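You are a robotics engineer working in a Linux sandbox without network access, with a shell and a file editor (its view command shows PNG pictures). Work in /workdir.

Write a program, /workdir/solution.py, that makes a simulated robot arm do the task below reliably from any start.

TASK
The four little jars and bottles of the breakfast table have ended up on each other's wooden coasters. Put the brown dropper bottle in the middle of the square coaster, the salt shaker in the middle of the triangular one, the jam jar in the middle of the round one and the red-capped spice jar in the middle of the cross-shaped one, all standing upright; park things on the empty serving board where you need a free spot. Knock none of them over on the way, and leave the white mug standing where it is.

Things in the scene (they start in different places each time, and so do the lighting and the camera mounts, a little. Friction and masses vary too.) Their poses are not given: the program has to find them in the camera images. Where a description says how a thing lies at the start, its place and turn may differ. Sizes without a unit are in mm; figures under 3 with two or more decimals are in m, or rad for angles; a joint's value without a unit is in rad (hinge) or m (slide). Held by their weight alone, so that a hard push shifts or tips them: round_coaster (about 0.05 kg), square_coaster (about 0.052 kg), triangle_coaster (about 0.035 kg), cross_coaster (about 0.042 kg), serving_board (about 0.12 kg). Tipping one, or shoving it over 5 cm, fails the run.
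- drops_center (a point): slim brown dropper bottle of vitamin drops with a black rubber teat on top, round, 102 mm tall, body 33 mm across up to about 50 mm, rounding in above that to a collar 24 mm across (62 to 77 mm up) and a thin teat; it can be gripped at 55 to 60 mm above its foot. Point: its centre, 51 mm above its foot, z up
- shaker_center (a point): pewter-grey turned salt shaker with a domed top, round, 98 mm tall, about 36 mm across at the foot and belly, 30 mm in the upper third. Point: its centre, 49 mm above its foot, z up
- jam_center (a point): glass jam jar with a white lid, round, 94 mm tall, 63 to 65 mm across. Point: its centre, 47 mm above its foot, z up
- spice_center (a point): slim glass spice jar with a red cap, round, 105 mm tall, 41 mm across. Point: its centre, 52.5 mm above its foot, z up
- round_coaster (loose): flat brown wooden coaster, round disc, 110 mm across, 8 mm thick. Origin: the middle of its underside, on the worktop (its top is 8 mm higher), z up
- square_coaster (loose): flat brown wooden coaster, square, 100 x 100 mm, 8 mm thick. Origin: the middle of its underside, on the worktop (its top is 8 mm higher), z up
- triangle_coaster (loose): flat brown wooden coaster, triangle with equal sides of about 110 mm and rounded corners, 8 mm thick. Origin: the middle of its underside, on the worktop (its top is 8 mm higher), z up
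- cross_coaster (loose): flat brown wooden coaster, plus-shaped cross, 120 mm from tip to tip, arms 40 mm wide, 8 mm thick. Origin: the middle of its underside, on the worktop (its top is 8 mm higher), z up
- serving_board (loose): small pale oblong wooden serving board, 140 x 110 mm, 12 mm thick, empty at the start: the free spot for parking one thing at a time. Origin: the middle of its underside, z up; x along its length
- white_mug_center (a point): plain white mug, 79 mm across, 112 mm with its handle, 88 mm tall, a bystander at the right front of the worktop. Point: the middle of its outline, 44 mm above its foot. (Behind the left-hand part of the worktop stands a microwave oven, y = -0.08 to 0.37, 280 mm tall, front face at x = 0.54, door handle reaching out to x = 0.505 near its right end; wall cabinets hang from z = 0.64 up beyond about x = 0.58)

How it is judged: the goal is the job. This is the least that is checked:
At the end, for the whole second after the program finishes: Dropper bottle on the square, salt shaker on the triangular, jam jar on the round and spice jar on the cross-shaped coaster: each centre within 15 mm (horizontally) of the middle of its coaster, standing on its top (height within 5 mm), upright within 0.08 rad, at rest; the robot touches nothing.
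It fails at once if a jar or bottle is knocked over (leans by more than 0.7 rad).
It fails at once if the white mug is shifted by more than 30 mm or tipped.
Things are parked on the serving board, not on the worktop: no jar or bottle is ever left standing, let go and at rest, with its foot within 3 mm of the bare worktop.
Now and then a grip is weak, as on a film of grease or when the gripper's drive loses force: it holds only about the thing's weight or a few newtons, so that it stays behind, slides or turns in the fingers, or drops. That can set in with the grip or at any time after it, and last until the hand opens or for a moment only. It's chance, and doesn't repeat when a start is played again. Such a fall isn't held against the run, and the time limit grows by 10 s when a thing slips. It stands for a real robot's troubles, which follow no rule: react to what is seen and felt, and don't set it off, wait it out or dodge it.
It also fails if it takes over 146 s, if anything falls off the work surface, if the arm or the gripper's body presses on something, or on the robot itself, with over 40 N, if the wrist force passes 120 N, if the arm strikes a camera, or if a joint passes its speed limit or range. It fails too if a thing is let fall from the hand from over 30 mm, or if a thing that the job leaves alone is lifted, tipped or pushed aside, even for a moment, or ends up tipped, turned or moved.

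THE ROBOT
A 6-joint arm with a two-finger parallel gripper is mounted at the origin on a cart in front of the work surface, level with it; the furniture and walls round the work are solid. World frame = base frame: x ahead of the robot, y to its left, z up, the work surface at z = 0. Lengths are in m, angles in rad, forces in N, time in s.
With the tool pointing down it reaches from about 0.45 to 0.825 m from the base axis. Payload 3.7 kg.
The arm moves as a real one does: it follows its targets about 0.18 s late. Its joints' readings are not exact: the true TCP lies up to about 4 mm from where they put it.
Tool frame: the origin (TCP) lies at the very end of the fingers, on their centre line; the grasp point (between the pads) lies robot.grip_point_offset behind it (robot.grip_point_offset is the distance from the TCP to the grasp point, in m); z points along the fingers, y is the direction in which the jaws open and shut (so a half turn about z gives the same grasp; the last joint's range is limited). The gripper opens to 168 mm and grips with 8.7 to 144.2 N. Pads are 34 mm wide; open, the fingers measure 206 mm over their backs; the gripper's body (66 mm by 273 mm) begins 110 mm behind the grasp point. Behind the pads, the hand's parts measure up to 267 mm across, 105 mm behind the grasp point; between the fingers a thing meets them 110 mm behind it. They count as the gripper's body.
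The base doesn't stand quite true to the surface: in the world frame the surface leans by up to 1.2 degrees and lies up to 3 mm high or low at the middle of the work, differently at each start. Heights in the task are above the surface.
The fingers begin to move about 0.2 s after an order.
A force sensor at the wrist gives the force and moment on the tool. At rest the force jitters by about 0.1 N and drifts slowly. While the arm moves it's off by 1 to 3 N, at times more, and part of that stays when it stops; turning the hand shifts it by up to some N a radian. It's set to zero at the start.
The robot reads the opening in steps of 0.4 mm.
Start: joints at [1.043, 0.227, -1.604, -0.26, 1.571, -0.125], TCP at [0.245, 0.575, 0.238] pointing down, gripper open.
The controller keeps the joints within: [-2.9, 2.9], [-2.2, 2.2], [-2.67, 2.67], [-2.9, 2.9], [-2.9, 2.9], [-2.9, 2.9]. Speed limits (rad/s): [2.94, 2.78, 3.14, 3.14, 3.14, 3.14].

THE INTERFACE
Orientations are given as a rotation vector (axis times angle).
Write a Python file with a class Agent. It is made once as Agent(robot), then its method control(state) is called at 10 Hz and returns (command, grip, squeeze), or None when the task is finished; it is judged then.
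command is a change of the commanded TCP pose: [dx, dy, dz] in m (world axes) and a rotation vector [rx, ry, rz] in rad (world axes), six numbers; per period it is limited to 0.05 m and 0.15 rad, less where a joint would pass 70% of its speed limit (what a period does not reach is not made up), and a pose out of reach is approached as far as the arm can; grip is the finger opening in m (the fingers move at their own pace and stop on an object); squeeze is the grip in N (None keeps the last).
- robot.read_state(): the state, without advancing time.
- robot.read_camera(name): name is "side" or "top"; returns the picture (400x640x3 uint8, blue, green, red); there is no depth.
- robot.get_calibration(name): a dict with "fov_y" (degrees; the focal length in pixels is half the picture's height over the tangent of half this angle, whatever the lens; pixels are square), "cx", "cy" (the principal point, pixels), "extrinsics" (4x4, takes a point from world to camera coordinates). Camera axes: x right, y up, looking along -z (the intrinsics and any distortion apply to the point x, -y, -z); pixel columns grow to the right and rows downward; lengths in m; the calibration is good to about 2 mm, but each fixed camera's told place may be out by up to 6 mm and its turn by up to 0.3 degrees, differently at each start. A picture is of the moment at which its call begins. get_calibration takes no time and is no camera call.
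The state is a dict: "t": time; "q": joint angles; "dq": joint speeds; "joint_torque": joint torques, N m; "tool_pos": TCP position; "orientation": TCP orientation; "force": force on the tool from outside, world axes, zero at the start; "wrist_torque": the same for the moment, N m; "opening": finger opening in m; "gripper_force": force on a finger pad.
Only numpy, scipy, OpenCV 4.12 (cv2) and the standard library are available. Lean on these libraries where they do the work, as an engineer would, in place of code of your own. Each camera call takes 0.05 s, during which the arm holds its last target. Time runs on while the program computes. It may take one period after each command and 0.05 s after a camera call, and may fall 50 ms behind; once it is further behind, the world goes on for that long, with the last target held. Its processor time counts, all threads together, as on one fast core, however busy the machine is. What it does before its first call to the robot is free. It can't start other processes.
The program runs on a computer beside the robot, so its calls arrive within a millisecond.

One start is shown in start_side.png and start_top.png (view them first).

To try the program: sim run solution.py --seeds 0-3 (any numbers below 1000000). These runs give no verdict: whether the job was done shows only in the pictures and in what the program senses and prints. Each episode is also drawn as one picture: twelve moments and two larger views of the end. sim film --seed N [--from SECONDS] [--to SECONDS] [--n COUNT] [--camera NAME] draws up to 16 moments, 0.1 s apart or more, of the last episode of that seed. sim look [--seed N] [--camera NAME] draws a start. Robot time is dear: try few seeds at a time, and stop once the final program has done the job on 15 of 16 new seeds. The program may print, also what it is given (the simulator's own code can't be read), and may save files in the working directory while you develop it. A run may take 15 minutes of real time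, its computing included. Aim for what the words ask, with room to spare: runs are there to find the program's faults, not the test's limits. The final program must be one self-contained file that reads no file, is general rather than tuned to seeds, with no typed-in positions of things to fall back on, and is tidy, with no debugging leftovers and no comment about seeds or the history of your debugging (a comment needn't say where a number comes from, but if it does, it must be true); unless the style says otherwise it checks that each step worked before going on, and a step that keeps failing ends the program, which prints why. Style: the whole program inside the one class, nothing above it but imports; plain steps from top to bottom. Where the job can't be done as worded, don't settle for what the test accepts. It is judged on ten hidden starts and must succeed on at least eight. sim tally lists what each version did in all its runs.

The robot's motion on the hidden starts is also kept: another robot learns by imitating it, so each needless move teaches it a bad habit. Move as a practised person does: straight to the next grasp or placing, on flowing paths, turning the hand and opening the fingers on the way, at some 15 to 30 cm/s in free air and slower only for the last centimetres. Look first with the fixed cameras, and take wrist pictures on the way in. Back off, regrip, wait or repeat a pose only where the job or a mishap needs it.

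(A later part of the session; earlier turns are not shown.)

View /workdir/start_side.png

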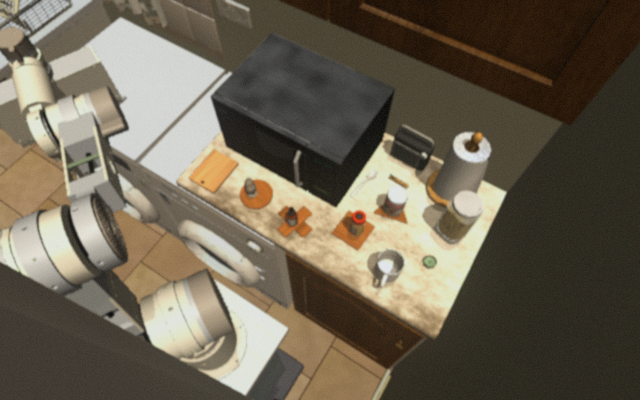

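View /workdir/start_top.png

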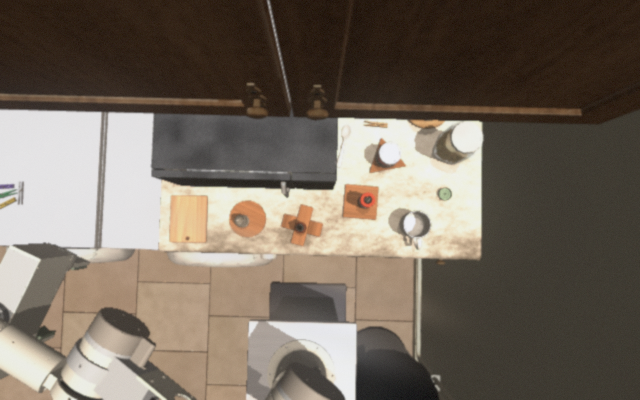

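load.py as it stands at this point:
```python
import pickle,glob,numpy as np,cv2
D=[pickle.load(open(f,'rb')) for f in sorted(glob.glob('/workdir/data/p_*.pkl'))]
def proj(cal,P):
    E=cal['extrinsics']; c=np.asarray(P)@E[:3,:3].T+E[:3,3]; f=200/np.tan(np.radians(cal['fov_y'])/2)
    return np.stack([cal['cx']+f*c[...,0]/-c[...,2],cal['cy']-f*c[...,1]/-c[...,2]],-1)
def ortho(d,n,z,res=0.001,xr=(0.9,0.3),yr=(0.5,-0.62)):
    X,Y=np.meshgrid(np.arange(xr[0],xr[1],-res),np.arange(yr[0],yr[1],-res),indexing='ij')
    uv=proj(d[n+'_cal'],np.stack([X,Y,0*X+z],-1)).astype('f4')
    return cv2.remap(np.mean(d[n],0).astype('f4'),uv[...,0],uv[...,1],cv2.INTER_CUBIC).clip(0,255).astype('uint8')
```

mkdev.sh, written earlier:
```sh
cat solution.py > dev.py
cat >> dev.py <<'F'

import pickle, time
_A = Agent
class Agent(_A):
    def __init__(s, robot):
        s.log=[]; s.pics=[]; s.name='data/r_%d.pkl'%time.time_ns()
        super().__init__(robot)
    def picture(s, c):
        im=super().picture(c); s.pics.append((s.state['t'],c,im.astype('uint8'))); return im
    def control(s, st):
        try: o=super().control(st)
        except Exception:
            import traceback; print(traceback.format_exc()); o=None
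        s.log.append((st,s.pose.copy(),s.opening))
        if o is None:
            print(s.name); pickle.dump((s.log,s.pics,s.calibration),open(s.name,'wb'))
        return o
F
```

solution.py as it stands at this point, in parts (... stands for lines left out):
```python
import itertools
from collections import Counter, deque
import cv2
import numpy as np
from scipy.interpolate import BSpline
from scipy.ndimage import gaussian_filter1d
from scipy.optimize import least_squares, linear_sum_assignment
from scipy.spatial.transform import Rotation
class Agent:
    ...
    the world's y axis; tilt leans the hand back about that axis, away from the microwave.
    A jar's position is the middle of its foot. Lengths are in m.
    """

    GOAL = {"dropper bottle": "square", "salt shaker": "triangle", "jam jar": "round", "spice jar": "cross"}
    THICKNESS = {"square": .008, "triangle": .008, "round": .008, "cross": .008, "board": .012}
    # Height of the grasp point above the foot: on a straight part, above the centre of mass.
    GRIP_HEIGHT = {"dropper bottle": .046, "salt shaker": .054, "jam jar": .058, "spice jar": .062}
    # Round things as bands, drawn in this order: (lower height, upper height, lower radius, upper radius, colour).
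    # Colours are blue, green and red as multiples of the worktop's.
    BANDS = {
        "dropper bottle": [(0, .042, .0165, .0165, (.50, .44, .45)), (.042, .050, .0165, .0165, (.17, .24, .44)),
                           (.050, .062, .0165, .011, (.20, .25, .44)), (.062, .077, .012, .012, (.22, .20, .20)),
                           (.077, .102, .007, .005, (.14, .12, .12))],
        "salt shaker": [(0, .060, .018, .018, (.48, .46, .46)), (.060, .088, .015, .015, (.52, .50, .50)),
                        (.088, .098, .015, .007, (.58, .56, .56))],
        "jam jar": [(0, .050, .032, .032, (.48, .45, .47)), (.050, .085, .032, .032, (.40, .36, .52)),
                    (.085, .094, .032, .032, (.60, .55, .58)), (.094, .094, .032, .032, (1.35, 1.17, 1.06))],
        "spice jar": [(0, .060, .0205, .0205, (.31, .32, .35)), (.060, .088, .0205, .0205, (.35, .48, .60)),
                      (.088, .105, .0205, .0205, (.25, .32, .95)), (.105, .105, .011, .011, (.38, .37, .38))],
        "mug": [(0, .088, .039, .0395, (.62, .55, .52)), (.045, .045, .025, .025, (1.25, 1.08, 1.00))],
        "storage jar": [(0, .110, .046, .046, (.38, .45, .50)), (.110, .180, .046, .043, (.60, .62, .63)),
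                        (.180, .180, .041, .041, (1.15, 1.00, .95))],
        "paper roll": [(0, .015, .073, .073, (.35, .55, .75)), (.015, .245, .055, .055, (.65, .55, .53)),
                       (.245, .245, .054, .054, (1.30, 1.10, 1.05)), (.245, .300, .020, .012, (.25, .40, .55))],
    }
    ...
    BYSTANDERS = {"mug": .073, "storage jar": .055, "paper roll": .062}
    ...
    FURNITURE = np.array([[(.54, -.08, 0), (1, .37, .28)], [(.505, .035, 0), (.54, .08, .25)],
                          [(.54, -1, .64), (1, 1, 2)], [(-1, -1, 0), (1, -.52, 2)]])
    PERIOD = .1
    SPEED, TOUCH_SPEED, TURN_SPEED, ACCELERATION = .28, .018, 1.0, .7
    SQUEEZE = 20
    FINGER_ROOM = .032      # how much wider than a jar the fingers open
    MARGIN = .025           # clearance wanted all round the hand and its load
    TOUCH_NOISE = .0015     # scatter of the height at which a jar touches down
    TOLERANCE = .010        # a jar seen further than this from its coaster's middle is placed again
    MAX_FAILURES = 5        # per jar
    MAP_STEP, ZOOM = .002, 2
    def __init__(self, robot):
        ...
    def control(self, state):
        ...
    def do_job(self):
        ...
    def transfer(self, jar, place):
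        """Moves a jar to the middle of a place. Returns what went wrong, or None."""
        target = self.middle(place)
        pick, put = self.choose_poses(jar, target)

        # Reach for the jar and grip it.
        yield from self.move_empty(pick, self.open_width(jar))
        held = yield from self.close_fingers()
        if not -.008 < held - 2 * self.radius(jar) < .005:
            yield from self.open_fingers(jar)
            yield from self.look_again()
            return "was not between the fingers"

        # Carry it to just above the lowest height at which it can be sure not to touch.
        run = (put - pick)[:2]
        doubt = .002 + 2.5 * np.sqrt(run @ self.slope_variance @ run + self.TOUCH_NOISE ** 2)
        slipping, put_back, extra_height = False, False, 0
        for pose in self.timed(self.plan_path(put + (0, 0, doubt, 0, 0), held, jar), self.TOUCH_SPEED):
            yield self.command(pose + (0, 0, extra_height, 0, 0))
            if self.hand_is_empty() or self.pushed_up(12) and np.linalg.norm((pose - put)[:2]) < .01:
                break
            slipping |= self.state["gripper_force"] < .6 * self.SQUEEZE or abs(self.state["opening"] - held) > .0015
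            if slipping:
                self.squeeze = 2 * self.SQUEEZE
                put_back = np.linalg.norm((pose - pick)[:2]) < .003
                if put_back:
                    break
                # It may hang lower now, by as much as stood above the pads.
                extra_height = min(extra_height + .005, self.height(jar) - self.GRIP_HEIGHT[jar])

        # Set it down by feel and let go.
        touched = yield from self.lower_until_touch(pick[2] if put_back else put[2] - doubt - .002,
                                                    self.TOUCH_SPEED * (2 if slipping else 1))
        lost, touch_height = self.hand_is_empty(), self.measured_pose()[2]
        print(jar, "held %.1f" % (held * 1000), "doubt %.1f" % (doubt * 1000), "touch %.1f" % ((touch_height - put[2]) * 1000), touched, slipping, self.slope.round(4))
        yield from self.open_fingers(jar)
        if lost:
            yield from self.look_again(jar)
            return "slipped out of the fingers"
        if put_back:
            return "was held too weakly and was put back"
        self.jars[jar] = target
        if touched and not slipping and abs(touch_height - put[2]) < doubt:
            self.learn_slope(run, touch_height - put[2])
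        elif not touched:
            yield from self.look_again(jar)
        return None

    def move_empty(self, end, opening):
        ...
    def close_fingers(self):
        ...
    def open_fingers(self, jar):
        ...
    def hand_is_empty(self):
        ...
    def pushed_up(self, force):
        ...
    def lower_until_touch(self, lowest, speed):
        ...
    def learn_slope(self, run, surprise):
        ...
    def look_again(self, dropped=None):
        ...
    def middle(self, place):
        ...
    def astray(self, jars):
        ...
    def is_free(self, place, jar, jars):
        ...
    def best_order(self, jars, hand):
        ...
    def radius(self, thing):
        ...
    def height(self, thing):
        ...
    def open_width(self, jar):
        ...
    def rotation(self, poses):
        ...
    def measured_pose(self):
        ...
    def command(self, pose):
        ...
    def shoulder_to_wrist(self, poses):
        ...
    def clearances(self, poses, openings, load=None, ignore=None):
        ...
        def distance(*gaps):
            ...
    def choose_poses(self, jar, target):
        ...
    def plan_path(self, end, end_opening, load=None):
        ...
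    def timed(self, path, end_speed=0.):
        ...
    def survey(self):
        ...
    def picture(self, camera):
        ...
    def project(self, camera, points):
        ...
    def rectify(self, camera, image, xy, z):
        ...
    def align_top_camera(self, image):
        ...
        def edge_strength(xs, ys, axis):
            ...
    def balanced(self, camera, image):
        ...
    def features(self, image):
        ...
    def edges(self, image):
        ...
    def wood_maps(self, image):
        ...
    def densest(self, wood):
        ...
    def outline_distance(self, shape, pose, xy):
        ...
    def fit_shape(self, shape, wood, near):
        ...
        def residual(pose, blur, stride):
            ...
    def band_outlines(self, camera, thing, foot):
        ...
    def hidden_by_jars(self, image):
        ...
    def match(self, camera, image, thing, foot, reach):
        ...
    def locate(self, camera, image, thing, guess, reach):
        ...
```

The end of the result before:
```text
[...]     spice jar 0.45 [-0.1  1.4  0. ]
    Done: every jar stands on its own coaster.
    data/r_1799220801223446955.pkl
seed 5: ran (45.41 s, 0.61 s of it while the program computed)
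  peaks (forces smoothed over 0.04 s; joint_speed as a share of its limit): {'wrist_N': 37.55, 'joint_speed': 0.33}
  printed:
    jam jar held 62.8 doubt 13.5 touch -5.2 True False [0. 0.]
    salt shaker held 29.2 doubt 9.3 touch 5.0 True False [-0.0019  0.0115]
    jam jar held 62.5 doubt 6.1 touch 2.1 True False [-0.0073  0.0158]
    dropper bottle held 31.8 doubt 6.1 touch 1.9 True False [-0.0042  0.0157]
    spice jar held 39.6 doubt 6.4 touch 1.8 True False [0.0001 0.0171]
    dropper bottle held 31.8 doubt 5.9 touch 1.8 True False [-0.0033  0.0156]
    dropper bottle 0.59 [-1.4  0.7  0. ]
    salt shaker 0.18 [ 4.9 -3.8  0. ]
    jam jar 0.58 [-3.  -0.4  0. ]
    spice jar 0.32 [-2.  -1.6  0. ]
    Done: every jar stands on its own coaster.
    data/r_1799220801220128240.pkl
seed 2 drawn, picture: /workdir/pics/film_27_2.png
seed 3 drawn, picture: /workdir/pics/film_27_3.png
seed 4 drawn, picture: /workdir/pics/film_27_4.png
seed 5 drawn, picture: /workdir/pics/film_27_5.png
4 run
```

```bash
cd /workdir; python3 - <<'E'
s=open('solution.py').read()
s=s.replace('"salt shaker": .054,','"salt shaker": .064,')
s=s.replace("if not -.008 < held - 2 * self.radius(jar) < .005:","if not -.011 < held - 2 * self.radius(jar) < .005:")
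s=s.replace("        run = (put - pick)[:2]\n","        run = (put - pick)[:2]\n        put[2] += self.measured_pose()[2] - pick[2]\n")
open('solution.py','w').write(s)
E
sh mkdev.sh; sim run dev.py --seeds 6-13 | grep -v drawn
```

```text
seed 6: ran (48.15 s, 0.55 s of it while the program computed)
  peaks (forces smoothed over 0.04 s; joint_speed as a share of its limit): {'wrist_N': 33.08, 'joint_speed': 0.38}
  printed:
    jam jar held 62.8 doubt 7.7 touch -0.2 True False [0. 0.]
    dropper bottle held 32.2 doubt 12.3 touch 5.7 True False [-0.0002 -0.0008]
    jam jar held 62.8 doubt 8.1 touch 2.1 True False [-0.0085  0.008 ]
    spice jar held 40.0 doubt 7.6 touch -1.4 True False [-0.0103  0.0054]
    salt shaker held 27.7 doubt 6.0 touch -0.1 True False [-0.0135  0.0042]
    lack 0.0003828741039949603
    spice jar held 40.0 doubt 6.0 touch 0.2 True False [-0.0134  0.0042]
    dropper bottle 0.5 [-2.3  3.   0. ]
    salt shaker 0.6 [0.1 0.8 0. ]
    jam jar 0.62 [ 2.6 -1.7  0. ]
    spice jar 0.31 [-0.7  0.6  0. ]
    Done: every jar stands on its own coaster.
    data/r_1799220939269723767.pkl
seed 7: ran (46.08 s, 0.57 s of it while the program computed)
  peaks (forces smoothed over 0.04 s; joint_speed as a share of its limit): {'wrist_N': 34.98, 'joint_speed': 0.35}
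  printed:
    dropper bottle held 32.2 doubt 7.8 touch -2.8 True False [0. 0.]
    jam jar held 63.6 doubt 9.9 touch 1.9 True False [0.0005 0.0103]
    dropper bottle held 32.2 doubt 6.2 touch -0.5 True False [-0.0002  0.0141]
    spice jar held 40.0 doubt 6.7 touch 0.6 True False [-0.0006  0.0145]
    salt shaker held 27.7 doubt 7.1 touch -1.5 False True [0.0002 0.015 ]
    The salt shaker was held too weakly and was put back. 30.5
    salt shaker held 27.7 doubt 7.1 touch -1.3 True False [0.0002 0.015 ]
    spice jar held 40.0 doubt 6.9 touch -2.6 True False [0.0046 0.0149]
    dropper bottle 0.53 [1.4 2.7 0. ]
    salt shaker 0.58 [2.4 4.1 0. ]
    jam jar 0.42 [-1.8  6.9  0. ]
    spice jar 0.29 [0.5 0.4 0. ]
    Done: every jar stands on its own coaster.
    data/r_1799220939443080525.pkl
seed 8: ran (44.38 s, 0.57 s of it while the program computed)
  peaks (forces smoothed over 0.04 s; joint_speed as a share of its limit): {'wrist_N': 54.31, 'joint_speed': 0.41}
  printed:
    spice jar held 40.0 doubt 8.4 touch -0.0 True False [0. 0.]
    dropper bottle held 32.2 doubt 8.9 touch -3.6 True True [-0.      0.0002]
    spice jar held 40.0 doubt 6.6 touch -1.6 True False [-0.      0.0002]
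    jam jar held 63.2 doubt 7.7 touch -2.1 True False [0.0015 0.0036]
    salt shaker held 27.3 doubt 6.0 touch -0.6 True False [-0.001  -0.0001]
    jam jar held 62.8 doubt 7.4 touch 0.7 True False [-0.0012 -0.0005]
    dropper bottle 0.55 [-0.6  0.9  0. ]
    salt shaker 0.52 [-1.6  1.8  0. ]
    jam jar 0.48 [-0.6 -5.7  0. ]
    spice jar 0.41 [-1.3 -0.1  0. ]
    Done: every jar stands on its own coaster.
    data/r_1799220939404150422.pkl
seed 9: ran (38.32 s, 0.62 s of it while the program computed)
  peaks (forces smoothed over 0.04 s; joint_speed as a share of its limit): {'wrist_N': 35.57, 'joint_speed': 0.38}
  printed:
    salt shaker held 27.7 doubt 19.7 touch 3.6 True False [0. 0.]
    jam jar held 63.2 doubt 5.9 touch -0.1 True False [ 0.0006 -0.0054]
    dropper bottle held 31.4 doubt 6.3 touch -0.8 True False [ 0.0006 -0.0055]
    spice jar held 39.6 doubt 5.8 touch -0.2 True False [-0.0007 -0.006 ]
    salt shaker held 27.7 doubt 6.2 touch -0.1 True False [-0.0007 -0.006 ]
    dropper bottle 0.56 [1.8 1.4 0. ]
    salt shaker 0.46 [-1.4 -1.3  0. ]
    jam jar 0.47 [-0.1  2.7  0. ]
    spice jar 0.38 [-1.4 -0.3  0. ]
    Done: every jar stands on its own coaster.
    data/r_1799220939303812768.pkl
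seed 10: ran (45.8 s, 0.6 s of it while the program computed)
  peaks (forces smoothed over 0.04 s; joint_speed as a share of its limit): {'wrist_N': 37.64, 'joint_speed': 0.41}
  printed:
    spice jar held 40.0 doubt 8.5 touch -1.8 True False [0. 0.]
    salt shaker held 28.0 doubt 12.5 touch 1.9 True False [-0.0005  0.0063]
    spice jar held 40.0 doubt 6.5 touch -0.2 True False [-0.0015  0.0089]
    jam jar held 62.5 doubt 6.5 touch -4.9 True True [-0.0016  0.009 ]
    The jam jar was held too weakly and was put back. 26.7
    jam jar held 62.5 doubt 6.5 touch -1.0 True False [-0.0016  0.009 ]
    dropper bottle held 31.8 doubt 5.9 touch -0.2 True False [-0.0044  0.0082]
    jam jar held 62.5 doubt 5.8 touch 0.0 True False [-0.0042  0.0083]
    dropper bottle 0.35 [-1.5  1.4  0. ]
    salt shaker 0.36 [0.6 1.2 0. ]
    jam jar 0.72 [1.5 0.4 0. ]
    spice jar 0.23 [ 0.1 -3.3  0. ]
    Done: every jar stands on its own coaster.
    data/r_1799221022366024471.pkl
seed 11: ran (46.23 s, 0.53 s of it while the program computed)
  peaks (forces smoothed over 0.04 s; joint_speed as a share of its limit): {'wrist_N': 35.19, 'joint_speed': 0.37}
  printed:
    dropper bottle held 31.4 doubt 7.3 touch -1.1 True False [0. 0.]
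    jam jar held 63.2 doubt 7.0 touch -0.9 True False [ 0.0002 -0.0041]
    dropper bottle held 31.4 doubt 8.0 touch -0.1 True False [ 0.0008 -0.0064]
    salt shaker held 27.3 doubt 8.2 touch -0.5 True False [ 0.0008 -0.0062]
    spice jar held 40.0 doubt 7.2 touch -1.2 True False [ 0.0003 -0.0068]
    salt shaker held 27.7 doubt 7.4 touch 5.3 True False [ 0.0044 -0.0067]
    dropper bottle 0.53 [-1.3  0.1  0. ]
    salt shaker 0.2 [ 3.6 -6.5  0. ]
    jam jar 0.7 [-0.6  2.5  0. ]
    spice jar 0.3 [-1.2  0.7  0. ]
    Done: every jar stands on its own coaster.
    data/r_1799221036168737526.pkl
seed 12: ran (51.43 s, 0.62 s of it while the program computed)
  peaks (forces smoothed over 0.04 s; joint_speed as a share of its limit): {'wrist_N': 41.85, 'joint_speed': 0.49}
  printed:
    dropper bottle held 31.8 doubt 20.4 touch -4.2 False True [0. 0.]
    The dropper bottle was held too weakly and was put back. 4.1
    dropper bottle held 31.4 doubt 20.4 touch -3.5 False True [0. 0.]
    The dropper bottle was held too weakly and was put back. 5.3
    dropper bottle held 31.4 doubt 20.4 touch 6.9 True False [0. 0.]
    jam jar held 63.2 doubt 6.9 touch 0.2 True False [ 0.0008 -0.0101]
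    dropper bottle held 31.8 doubt 6.2 touch 5.2 False True [ 0.0011 -0.0099]
    The dropper bottle was held too weakly and was put back. 23.6
    dropper bottle held 31.8 doubt 6.2 touch -1.3 True False [ 0.0011 -0.0099]
    spice jar held 39.3 doubt 6.0 touch 0.3 True False [ 0.0046 -0.01  ]
    salt shaker held 27.7 doubt 6.0 touch -0.2 True False [ 0.0049 -0.01  ]
    spice jar held 39.3 doubt 6.2 touch -0.2 True False [ 0.0052 -0.01  ]
    dropper bottle 0.61 [-1.2  0.4  0. ]
    salt shaker 0.54 [-1.6  2.   0. ]
    jam jar 0.55 [1.6 1.9 0. ]
    spice jar 0.32 [0.2 0.8 0. ]
    Done: every jar stands on its own coaster.
    data/r_1799221039630020234.pkl
seed 13: ran (40.13 s, 0.53 s of it while the program computed)
  peaks (forces smoothed over 0.04 s; joint_speed as a share of its limit): {'wrist_N': 33.82, 'joint_speed': 0.41}
  printed:
    jam jar held 63.6 doubt 7.7 touch 0.9 True False [0. 0.]
    dropper bottle held 31.8 doubt 6.9 touch 0.2 True False [-0.0003  0.0033]
    spice jar held 40.0 doubt 6.8 touch 0.7 True False [-0.0003  0.0038]
    salt shaker held 27.7 doubt 6.5 touch 0.8 True False [-0.001   0.0049]
    jam jar held 63.6 doubt 9.8 touch -1.9 True False [-0.0036  0.005 ]
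    dropper bottle 0.39 [-1.   2.8  0. ]
    salt shaker 0.52 [ 3.  -1.4  0. ]
    jam jar 0.69 [0.4 2.3 0. ]
    spice jar 0.35 [ 1.  -0.9  0. ]
    Done: every jar stands on its own coaster.
    data/r_1799221061058080465.pkl
8 run
```

```bash
cd /workdir; cat > weak.py <<'E'
import pickle,sys,glob,numpy as np
for f in sorted(glob.glob('data/r_*.pkl'))[int(sys.argv[1]):]:
    L,P,C=pickle.load(open(f,'rb')); seg=[]; t0=None
    for k,(st,p,o) in enumerate(L+[(L[-1][0],0,1)]):
        if o==0 and (seg or st['gripper_force']>1): seg.append(st)
        elif seg:
            g=np.array([s['gripper_force'] for s in seg]); op=np.array([s['opening'] for s in seg])*1000
            if g[1:].min()<15 or np.ptp(op[1:])>1:
                print(f[-12:],'t %.1f'%seg[0]['t']); print('  gf',' '.join('%.0f'%x for x in g)); print('  op',' '.join('%.0f'%x for x in op)); print('  z ',' '.join('%.0f'%(s['tool_pos'][2]*1000) for s in seg)); print('  Fz',' '.join('%.0f'%(s['force'][2]) for s in seg))
            seg=[]
E
python3 weak.py 2; python3 - <<'E'
from load import *
import solution
o=[]
for f in sorted(glob.glob('data/r_*.pkl'))[2:]:
    L,P,C=pickle.load(open(f,'rb'))
    o.append(cv2.resize([p for p in P if p[1]=='top'][-1][2][130:270,150:480],None,fx=2,fy=2,interpolation=cv2.INTER_CUBIC))
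cv2.imwrite('o.png',np.vstack([np.hstack(o[i:i+3]) for i in range(0,12,3)]))
E
```

View /workdir/o.png

```text
65324081.pkl t 30.4
  gf 20 20 5
  op 32 32 32
  z  52 52 52
  Fz 5 7 1
04150422.pkl t 9.3
  gf 20 20 20 20 20 20 20 20 20 20 20 20 20 20 20 20 20 20 20 9 9 9 9 9 9 9 9 9 9 9 9 9 9 9 9 9 9 9 9 9 9 9 9 9 9 9 9 9 9 9 9 9 40
  op 32 32 32 32 32 32 32 32 32 32 32 32 32 32 32 32 32 32 32 32 32 32 32 32 32 32 32 32 32 32 32 32 32 32 32 32 32 32 32 32 32 32 32 32 32 32 32 32 32 32 32 32 31
  z  44 44 44 45 49 61 81 106 133 156 171 177 180 180 180 180 180 180 180 180 180 182 185 184 176 160 141 126 116 112 111 111 112 110 106 102 98 95 91 87 84 80 77 73 69 66 62 59 55 51 48 44 41
  Fz 5 9 8 -1 -2 -2 -1 -2 0 2 3 0 -1 -1 1 -2 -2 -1 -2 -0 0 -1 1 2 2 1 -0 -2 -3 -1 -1 -0 0 -0 -0 -1 -1 -1 -1 -1 -1 -0 -0 -0 -1 -0 -1 -1 -1 -0 -1 1 37
43080525.pkl t 29.8
  gf 11 20 11
  op 28 28 28
  z  58 58 58
  Fz 1 5 1
43080525.pkl t 38.1
  gf 20 20 20 20 20 20 20 20 20 20 20 20 20 20 20 20 20 20 20 20 20 20 20 20 20 20 20 20 20 20 20 20 20 20 20 20 20 20 20 20 20 20 20 20
  op 40 40 39 39 39 39 39 39 39 39 39 39 39 39 39 39 39 39 39 39 39 39 39 39 39 39 39 39 39 39 39 39 39 39 39 39 39 39 39 39 39 39 39 39
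  z  66 66 66 66 71 84 103 128 155 178 192 197 199 200 200 200 200 200 200 200 200 200 200 200 200 199 196 188 172 149 124 104 90 80 74 70 67 64 62 60 58 56 55 54
  Fz 5 9 3 -2 -3 -3 -2 -2 -1 1 1 1 -0 0 -1 -1 -1 -1 -2 -1 1 -1 0 -1 -1 -2 1 1 -0 -2 -3 -2 -1 -1 -2 -2 -1 -2 -2 -2 -1 -1 2 21
66024471.pkl t 25.5
  gf 20 20 13 12 40 40 40 40 40
  op 62 62 62 62 62 62 62 62 62
  z  55 55 54 54 59 66 64 59 56
  Fz 6 8 2 -2 -4 0 -2 -3 32
68737526.pkl t 38.0
  gf 9 20 20 20 20 20 20 20 20 20 20 20 20 20 20 20 20 20 20 20 13 20 20 20 20 20 20 20 20 20 20 20 20 20 20 20 20 20 20 20 20 20 20 20 20 20
  op 28 28 28 27 27 27 27 27 27 27 27 27 27 27 27 27 27 27 27 27 28 27 27 27 27 27 27 27 27 27 27 27 27 27 27 27 27 27 27 27 27 27 27 27 27 27
  z  64 64 64 64 68 81 100 125 152 175 190 197 199 199 200 200 200 200 200 200 200 200 200 200 200 200 200 200 200 200 201 200 197 190 176 155 131 112 98 88 82 78 75 72 70 70
  Fz 1 6 6 -2 -4 -2 -2 -3 0 1 0 1 -1 1 -1 -0 1 -1 -2 -1 1 -2 -0 1 -1 -2 -2 -1 -1 -0 -1 -0 0 1 0 -0 -2 -2 -2 -2 -2 -2 -1 -1 -0 16
30020234.pkl t 3.5
  gf 20 20 4
  op 32 32 32
  z  44 44 44
  Fz 5 8 1
30020234.pkl t 4.7
  gf 20 20 5
  op 31 31 32
  z  44 44 44
  Fz 0 1 0
30020234.pkl t 23.0
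  gf 20 20 5
  op 32 32 32
  z  51 51 51
  Fz 6 8 1
```

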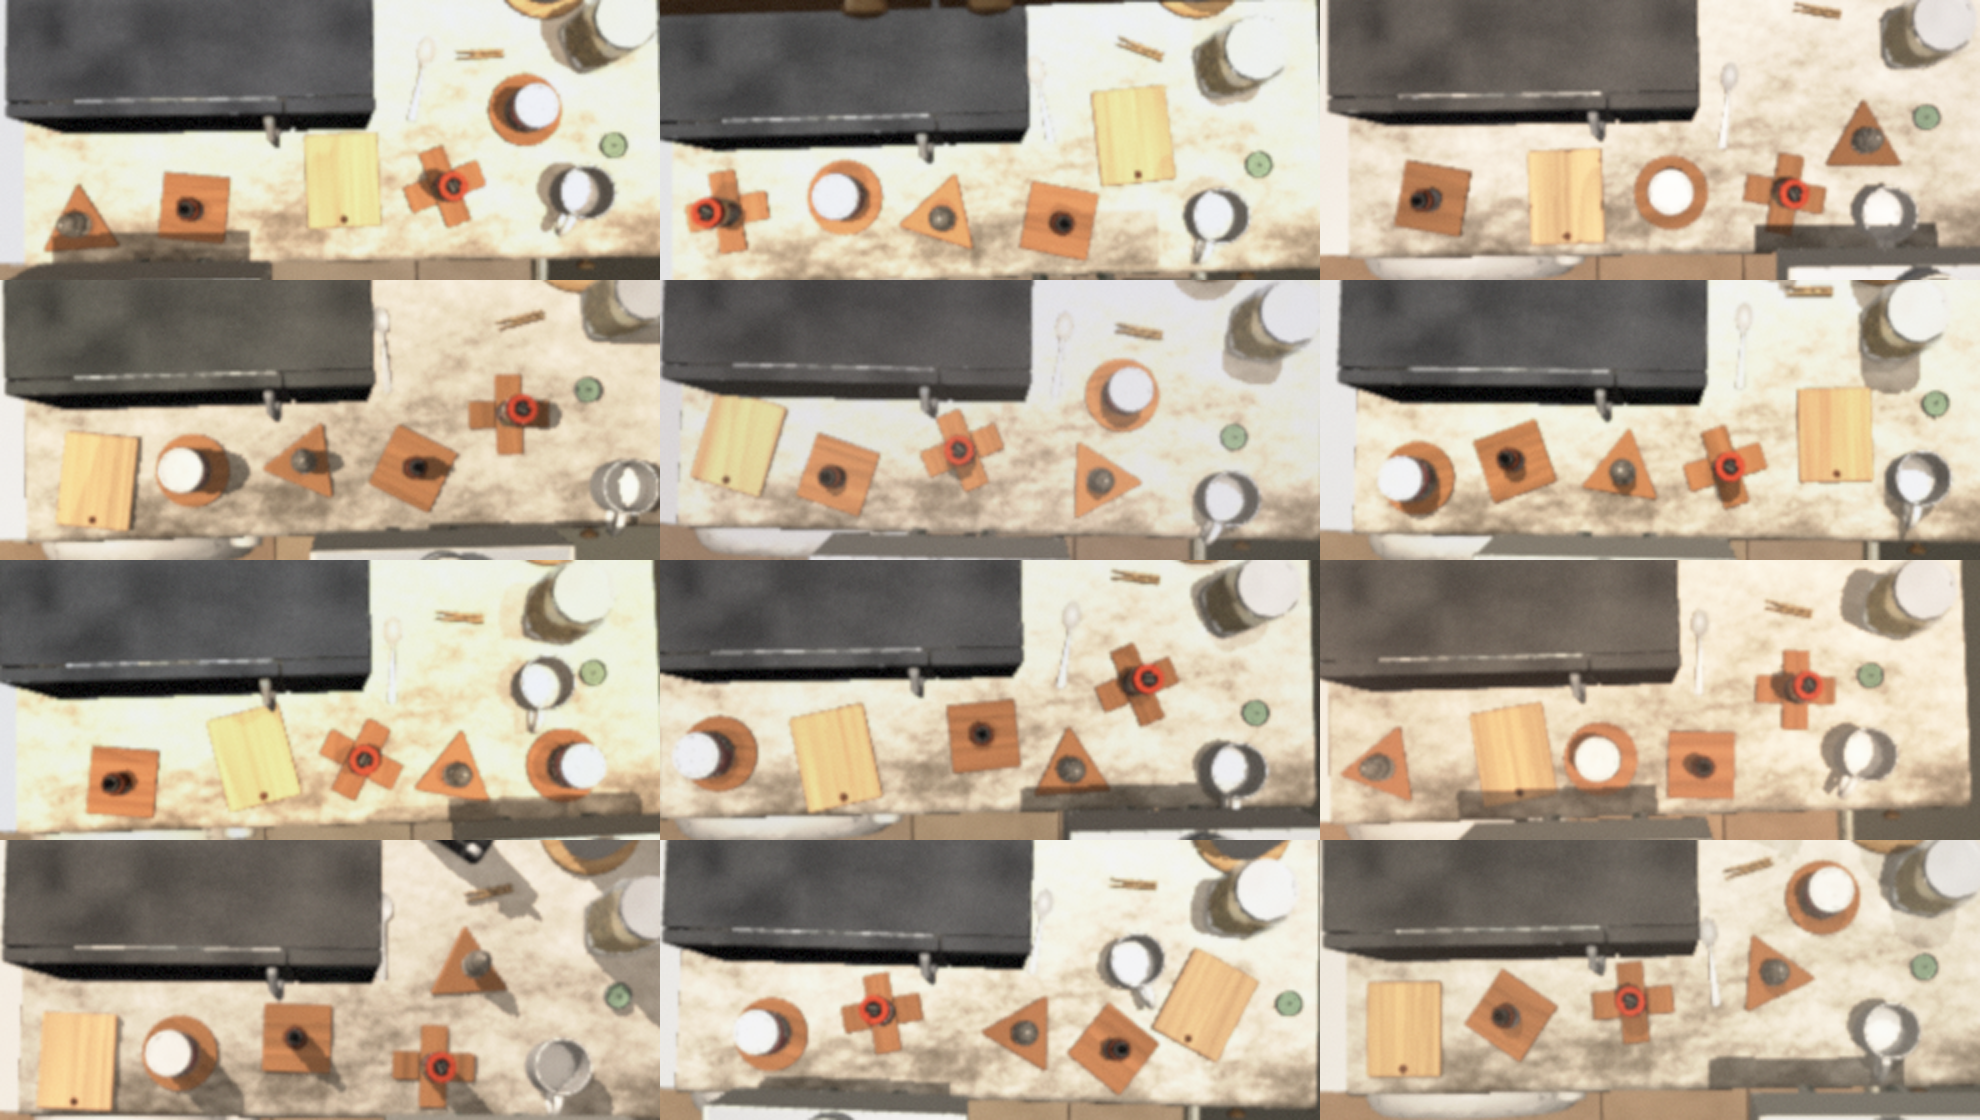

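```bash
cd /workdir; python3 - <<'E'
from load import *
np.set_printoptions(precision=3,suppress=True,linewidth=200)
for f in sorted(glob.glob('data/r_*.pkl')):
    L,P,C=pickle.load(open(f,'rb')); Q=np.array([l[0]['q'] for l in L])
    print(Q.min(0),Q.max(0),'end',L[-1][0]['tool_pos'],L[-1][0]['q'][1:3])
A=[];b=[]
for d in D:
    im=np.mean(d['side'],0); cal=d['side_cal']; E=cal['extrinsics']; C=-E[:3,:3].T@E[:3,3]; f=200/np.tan(np.radians(cal['fov_y'])/2)
    g=cv2.GaussianBlur(im,None,1); col=g[:,20]; v=399
    ref=col[390]
    while np.abs(col[v-3]-col[v]).sum()<20: v-=1
    r=E[:3,:3].T@np.array([(20-cal['cx'])/f,-(v-2-cal['cy'])/f,-1]); s=r[0]/r[2]
    A.append([1,-s]); b.append(C[0]-s*C[2]); print(v,round(s,3),C[0].round(3),end=' | ')
print(np.linalg.lstsq(np.array(A),np.array(b),rcond=None)[:2])
o=[]
for f in sorted(glob.glob('data/r_*.pkl'))[:8]:
    L,P,C=pickle.load(open(f,'rb'))
    import solution
    class Rb:
        def get_calibration(s,n): return C[n]
        def read_camera(s,n): return [p for p in P if p[1]==n][0][2]
    a=solution.Agent(Rb()); a.survey(); r=[]
    for cam,ft,k in (('top',a.jars['salt shaker'],0),('side',a.jars['salt shaker'],0),('top',a.middle('triangle'),-1)):
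        u=a.project(cam,ft+(0,0,.05)); im=[p for p in P if p[1]==cam][k][2]
        r.append(cv2.resize(cv2.getRectSubPix(im,(30,30),tuple(u)),None,fx=8,fy=8,interpolation=cv2.INTER_CUBIC))
    o.append(np.vstack(r))
cv2.imwrite('o.png',np.hstack(o))
E
```

View /workdir/o.png

```text
[-0.502 -0.556 -2.59  -1.095  1.542 -0.581] [ 1.043  0.576 -1.604 -0.26   1.572  0.489] end [0.343 0.176 0.159] [-0.535 -2.581]
[-0.637 -0.803 -2.665 -1.369  1.525 -0.731] [ 1.043  0.47  -1.605 -0.26   1.682  0.515] end [0.343 0.01  0.161] [-0.803 -2.665]
[-0.632 -0.52  -2.575 -1.044  1.542 -0.588] [ 1.043  0.583 -1.605 -0.26   1.572  0.565] end [0.345 0.179 0.16 ] [-0.52  -2.575]
[-0.626 -0.644 -2.613 -1.339  1.516 -0.943] [ 1.043  0.47  -1.604 -0.26   1.702  0.522] end [ 0.345 -0.131  0.16 ] [-0.644 -2.613]
[-0.946 -0.487 -2.52  -1.071  1.569 -1.472] [ 1.043  0.476 -1.605 -0.26   1.653  0.471] end [ 0.345 -0.301  0.161] [-0.23  -2.377]
[-0.693 -0.615 -2.602 -1.223  1.529 -0.692] [ 1.043  0.442 -1.604 -0.26   1.63   0.521] end [ 0.345 -0.144  0.159] [-0.615 -2.602]
[-0.646 -0.792 -2.662 -1.356  1.487 -1.288] [ 1.043  0.52  -1.605 -0.26   1.67   0.538] end [0.346 0.014 0.162] [-0.792 -2.662]
[-0.727 -0.779 -2.663 -1.182  1.483 -1.223] [ 1.043  0.371 -1.604 -0.26   1.724  0.571] end [0.345 0.033 0.16 ] [-0.779 -2.663]
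[-0.949 -0.32  -2.475 -1.06   1.569 -1.576] [ 1.043  0.374 -1.605 -0.26   1.652  0.429] end [ 0.344 -0.303  0.161] [-0.229 -2.375]
[-0.884 -0.395 -2.572 -1.067  1.569 -0.88 ] [ 1.043  0.435 -1.605 -0.26   1.647  0.536] end [ 0.344 -0.259  0.16 ] [-0.334 -2.453]
[-0.735 -0.779 -2.663 -1.545  1.335 -1.012] [ 1.043  0.466 -1.605 -0.26   1.848  0.806] end [0.345 0.031 0.16 ] [-0.779 -2.663]
[-0.813 -0.476 -2.596 -1.45   1.481 -1.099] [ 1.043  0.43  -1.604 -0.26   1.642  0.588] end [ 0.345 -0.219  0.161] [-0.44  -2.513]
[-0.791 -0.637 -2.62  -1.321  1.519 -1.389] [ 1.043  0.474 -1.605 -0.26   1.695  0.469] end [0.346 0.129 0.161] [-0.637 -2.62 ]
[-0.903 -0.45  -2.605 -1.534  1.483 -0.89 ] [ 1.043  0.635 -1.605 -0.26   1.725  0.567] end [ 0.345 -0.271  0.161] [-0.308 -2.435]
323 0.173 -0.002 | 260 0.022 -0.04 | 235 -0.006 -0.065 | 341 0.178 -0.022 | 295 0.099 -0.019 | 359 0.243 -0.011 | 254 0.068 -0.02 | 254 0.041 -0.05 | 301 0.157 -0.005 | 391 0.254 -0.003 | 321 0.177 -0.009 | 335 0.17 -0.034 | 289 0.1 -0.045 | 349 0.21 0.001 | 399 0.256 -0.019 | 273 0.114 -0.036 | 360 0.22 -0.012 | 349 0.241 -0.003 | 275 0.066 -0.056 | 289 0.075 -0.046 | (array([-0.053,  1.035]), array([0.002]))
```

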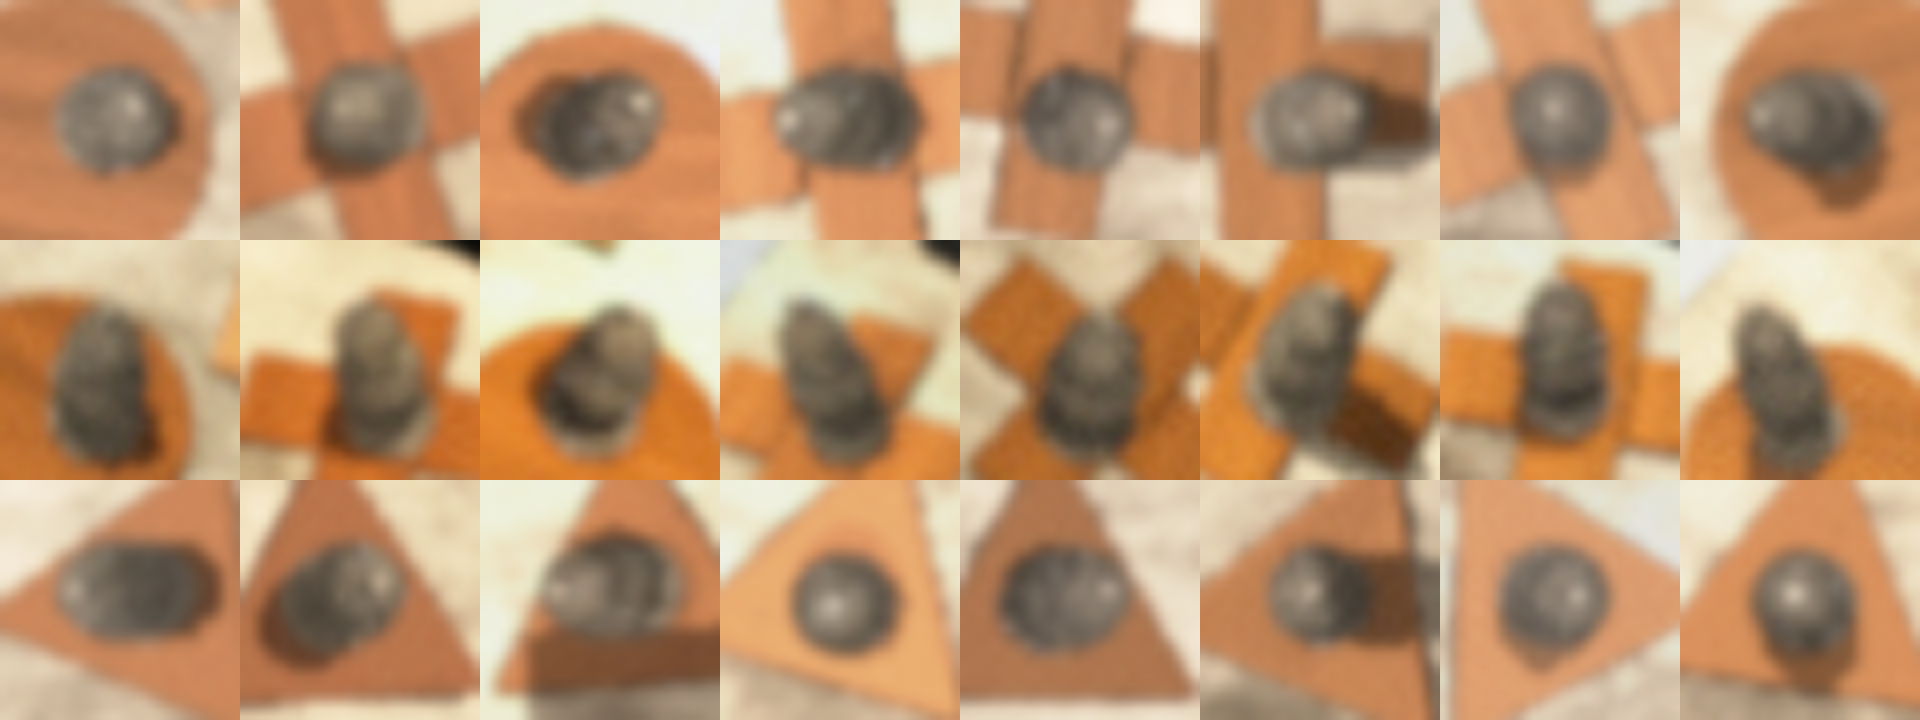

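```bash
cd /workdir; cat > t3.py <<'E'
from load import *
import solution
np.set_printoptions(precision=2,suppress=True,linewidth=200)
S=[]
for f in sorted(glob.glob('data/r_*.pkl')):
    L,P,C=pickle.load(open(f,'rb'))
    class Rb:
        def get_calibration(s,n): return C[n]
        def read_camera(s,n): return [p for p in P if p[1]==n][0][2]
    a=solution.Agent(Rb()); a.survey()
    im0=a.balanced('top',P[0][2].astype('f4')); im=a.balanced('top',[p for p in P if p[1]=='top'][-1][2].astype('f4'))
    j0=dict(a.jars); old=dict(a.places); sc=[]
    for j in a.jars: s,a.jars[j]=a.locate('top',im,j,a.middle(a.GOAL[j]),.03); sc.append(s)
    br,_=a.wood_maps(im); br[a.hidden_by_jars(im)]=np.nan
    for c in a.GOAL.values(): a.places[c]=a.fit_shape(c,br,old[c][:2])[1]
    print('moved',[((a.places[c]-old[c])[:2]*1000).round().astype(int).tolist() for c in a.GOAL.values()],'err',[((a.jars[j]-a.middle(c))[:2]*1000).round().astype(int).tolist() for j,c in a.GOAL.items()],'empty',np.array([max(a.locate('top',im,j,g,.04)[0] for g in (a.middle('board'),(.39,-.1,0),(.39,.1,0),(.57,-.13,0))) for j in a.jars]))
    S.append((a,im0,im,j0))
V={'old':solution.Agent.BANDS['salt shaker'],
'a':[(0,.040,.018,.018,(.42,.40,.40)),(.040,.060,.018,.0145,(.46,.44,.44)),(.060,.080,.0145,.0145,(.48,.46,.46)),(.080,.098,.0145,.005,(.62,.59,.59))],
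'b':[(0,.035,.0185,.018,(.44,.42,.42)),(.035,.080,.018,.0135,(.47,.45,.45)),(.080,.096,.0135,.007,(.60,.57,.57))],
'c':[(0,.035,.0185,.018,(.48,.46,.46)),(.035,.080,.018,.0135,(.49,.47,.47)),(.080,.096,.0135,.007,(.54,.52,.52))],
'd':[(0,.035,.0175,.017,(.46,.44,.44)),(.035,.080,.017,.013,(.49,.47,.47)),(.080,.096,.013,.006,(.58,.56,.56))]}
for k,b in V.items():
    solution.Agent.BANDS['salt shaker']=b; R=[]
    for a,im0,im,j0 in S:
        s0,f0=a.locate('top',im0,'salt shaker',j0['salt shaker'],.02); s,f=a.locate('top',im,'salt shaker',a.middle('triangle'),.03)
        R.append([s0,s,*(f-a.middle('triangle'))[:2]*1000])
    R=np.array(R); print(k,R.mean(0),R.min(0)[:2],np.sqrt((R[:,2:]**2).mean(0)),abs(R[:,2:]).max(0))
E
python3 t3.py
```

```text
moved [[0, 0], [0, 0], [0, 0], [0, 0]] err [[0, -4], [4, -3], [0, -4], [-2, 1]] empty [ 0.08  0.02  0.01 -0.37]
moved [[0, 0], [-1, 1], [0, 1], [0, 0]] err [[0, 3], [2, 4], [-1, 3], [-2, 3]] empty [-0.31 -0.07  0.04 -0.52]
moved [[0, 0], [0, 0], [0, -1], [0, 0]] err [[-2, 1], [5, -4], [-3, 1], [-2, -2]] empty [-0.27  0.12  0.02 -0.51]
moved [[0, 0], [0, 0], [0, 0], [0, 0]] err [[-2, -1], [-2, -1], [2, 1], [0, 1]] empty [ 0.68  0.19 -0.04 -0.21]
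moved [[0, 0], [0, 0], [0, 0], [0, 0]] err [[-3, 3], [2, 3], [-1, 1], [0, 0]] empty [-0.68 -0.15 -0.06 -0.84]
moved [[0, 0], [0, 0], [0, 1], [0, 0]] err [[0, -3], [3, 1], [0, 2], [0, -2]] empty [-0.14  0.11 -0.01 -0.54]
moved [[0, 0], [0, 0], [0, 0], [0, 0]] err [[-2, 3], [0, 1], [2, -1], [-1, 1]] empty [-0.63 -0.13 -0.04 -0.84]
moved [[0, 0], [0, 0], [0, 1], [0, 0]] err [[2, 2], [-1, -1], [0, 2], [-1, 0]] empty [-0.14 -0.01 -0.05 -0.37]
moved [[0, 0], [-1, 0], [0, -1], [0, 0]] err [[-1, 1], [-1, 2], [0, -5], [-1, 0]] empty [-0.52 -0.02 -0.07 -0.39]
moved [[0, 0], [0, 0], [0, 0], [0, 0]] err [[1, 3], [2, 4], [-2, 6], [1, 1]] empty [-0.25  0.12 -0.   -0.48]
moved [[0, 0], [0, 0], [0, 0], [0, 0]] err [[-2, 1], [0, 1], [1, 0], [0, -3]] empty [ 0.35  0.38 -0.07 -0.3 ]
moved [[0, 0], [0, 0], [0, 0], [0, 0]] err [[-1, 0], [4, -7], [-1, 2], [-1, 1]] empty [-0.39  0.16 -0.03 -0.44]
moved [[0, 0], [0, 0], [0, 1], [0, 0]] err [[-1, 0], [-2, 2], [2, 1], [0, 1]] empty [-0.28  0.12  0.04 -0.55]
moved [[0, 0], [0, 0], [0, 0], [0, 0]] err [[-1, 3], [3, -2], [0, 3], [1, -1]] empty [-0.26  0.33  0.03 -0.7 ]
old [ 0.36  0.44  1.36 -0.03] [0.19 0.18] [2.49 3.01] [4.79 7.  ]
a [ 0.37  0.45  1.7  -0.3 ] [0.19 0.24] [2.86 2.72] [5.12 8.47]
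b [ 0.4   0.48  1.8  -0.33] [0.19 0.27] [2.98 2.97] [5.55 9.43]
c [ 0.41  0.48  1.7  -0.32] [0.2  0.26] [2.95 2.93] [5.39 9.34]
d [ 0.42  0.48  1.91 -0.29] [0.22 0.29] [2.98 2.91] [5.55 9.36]
```

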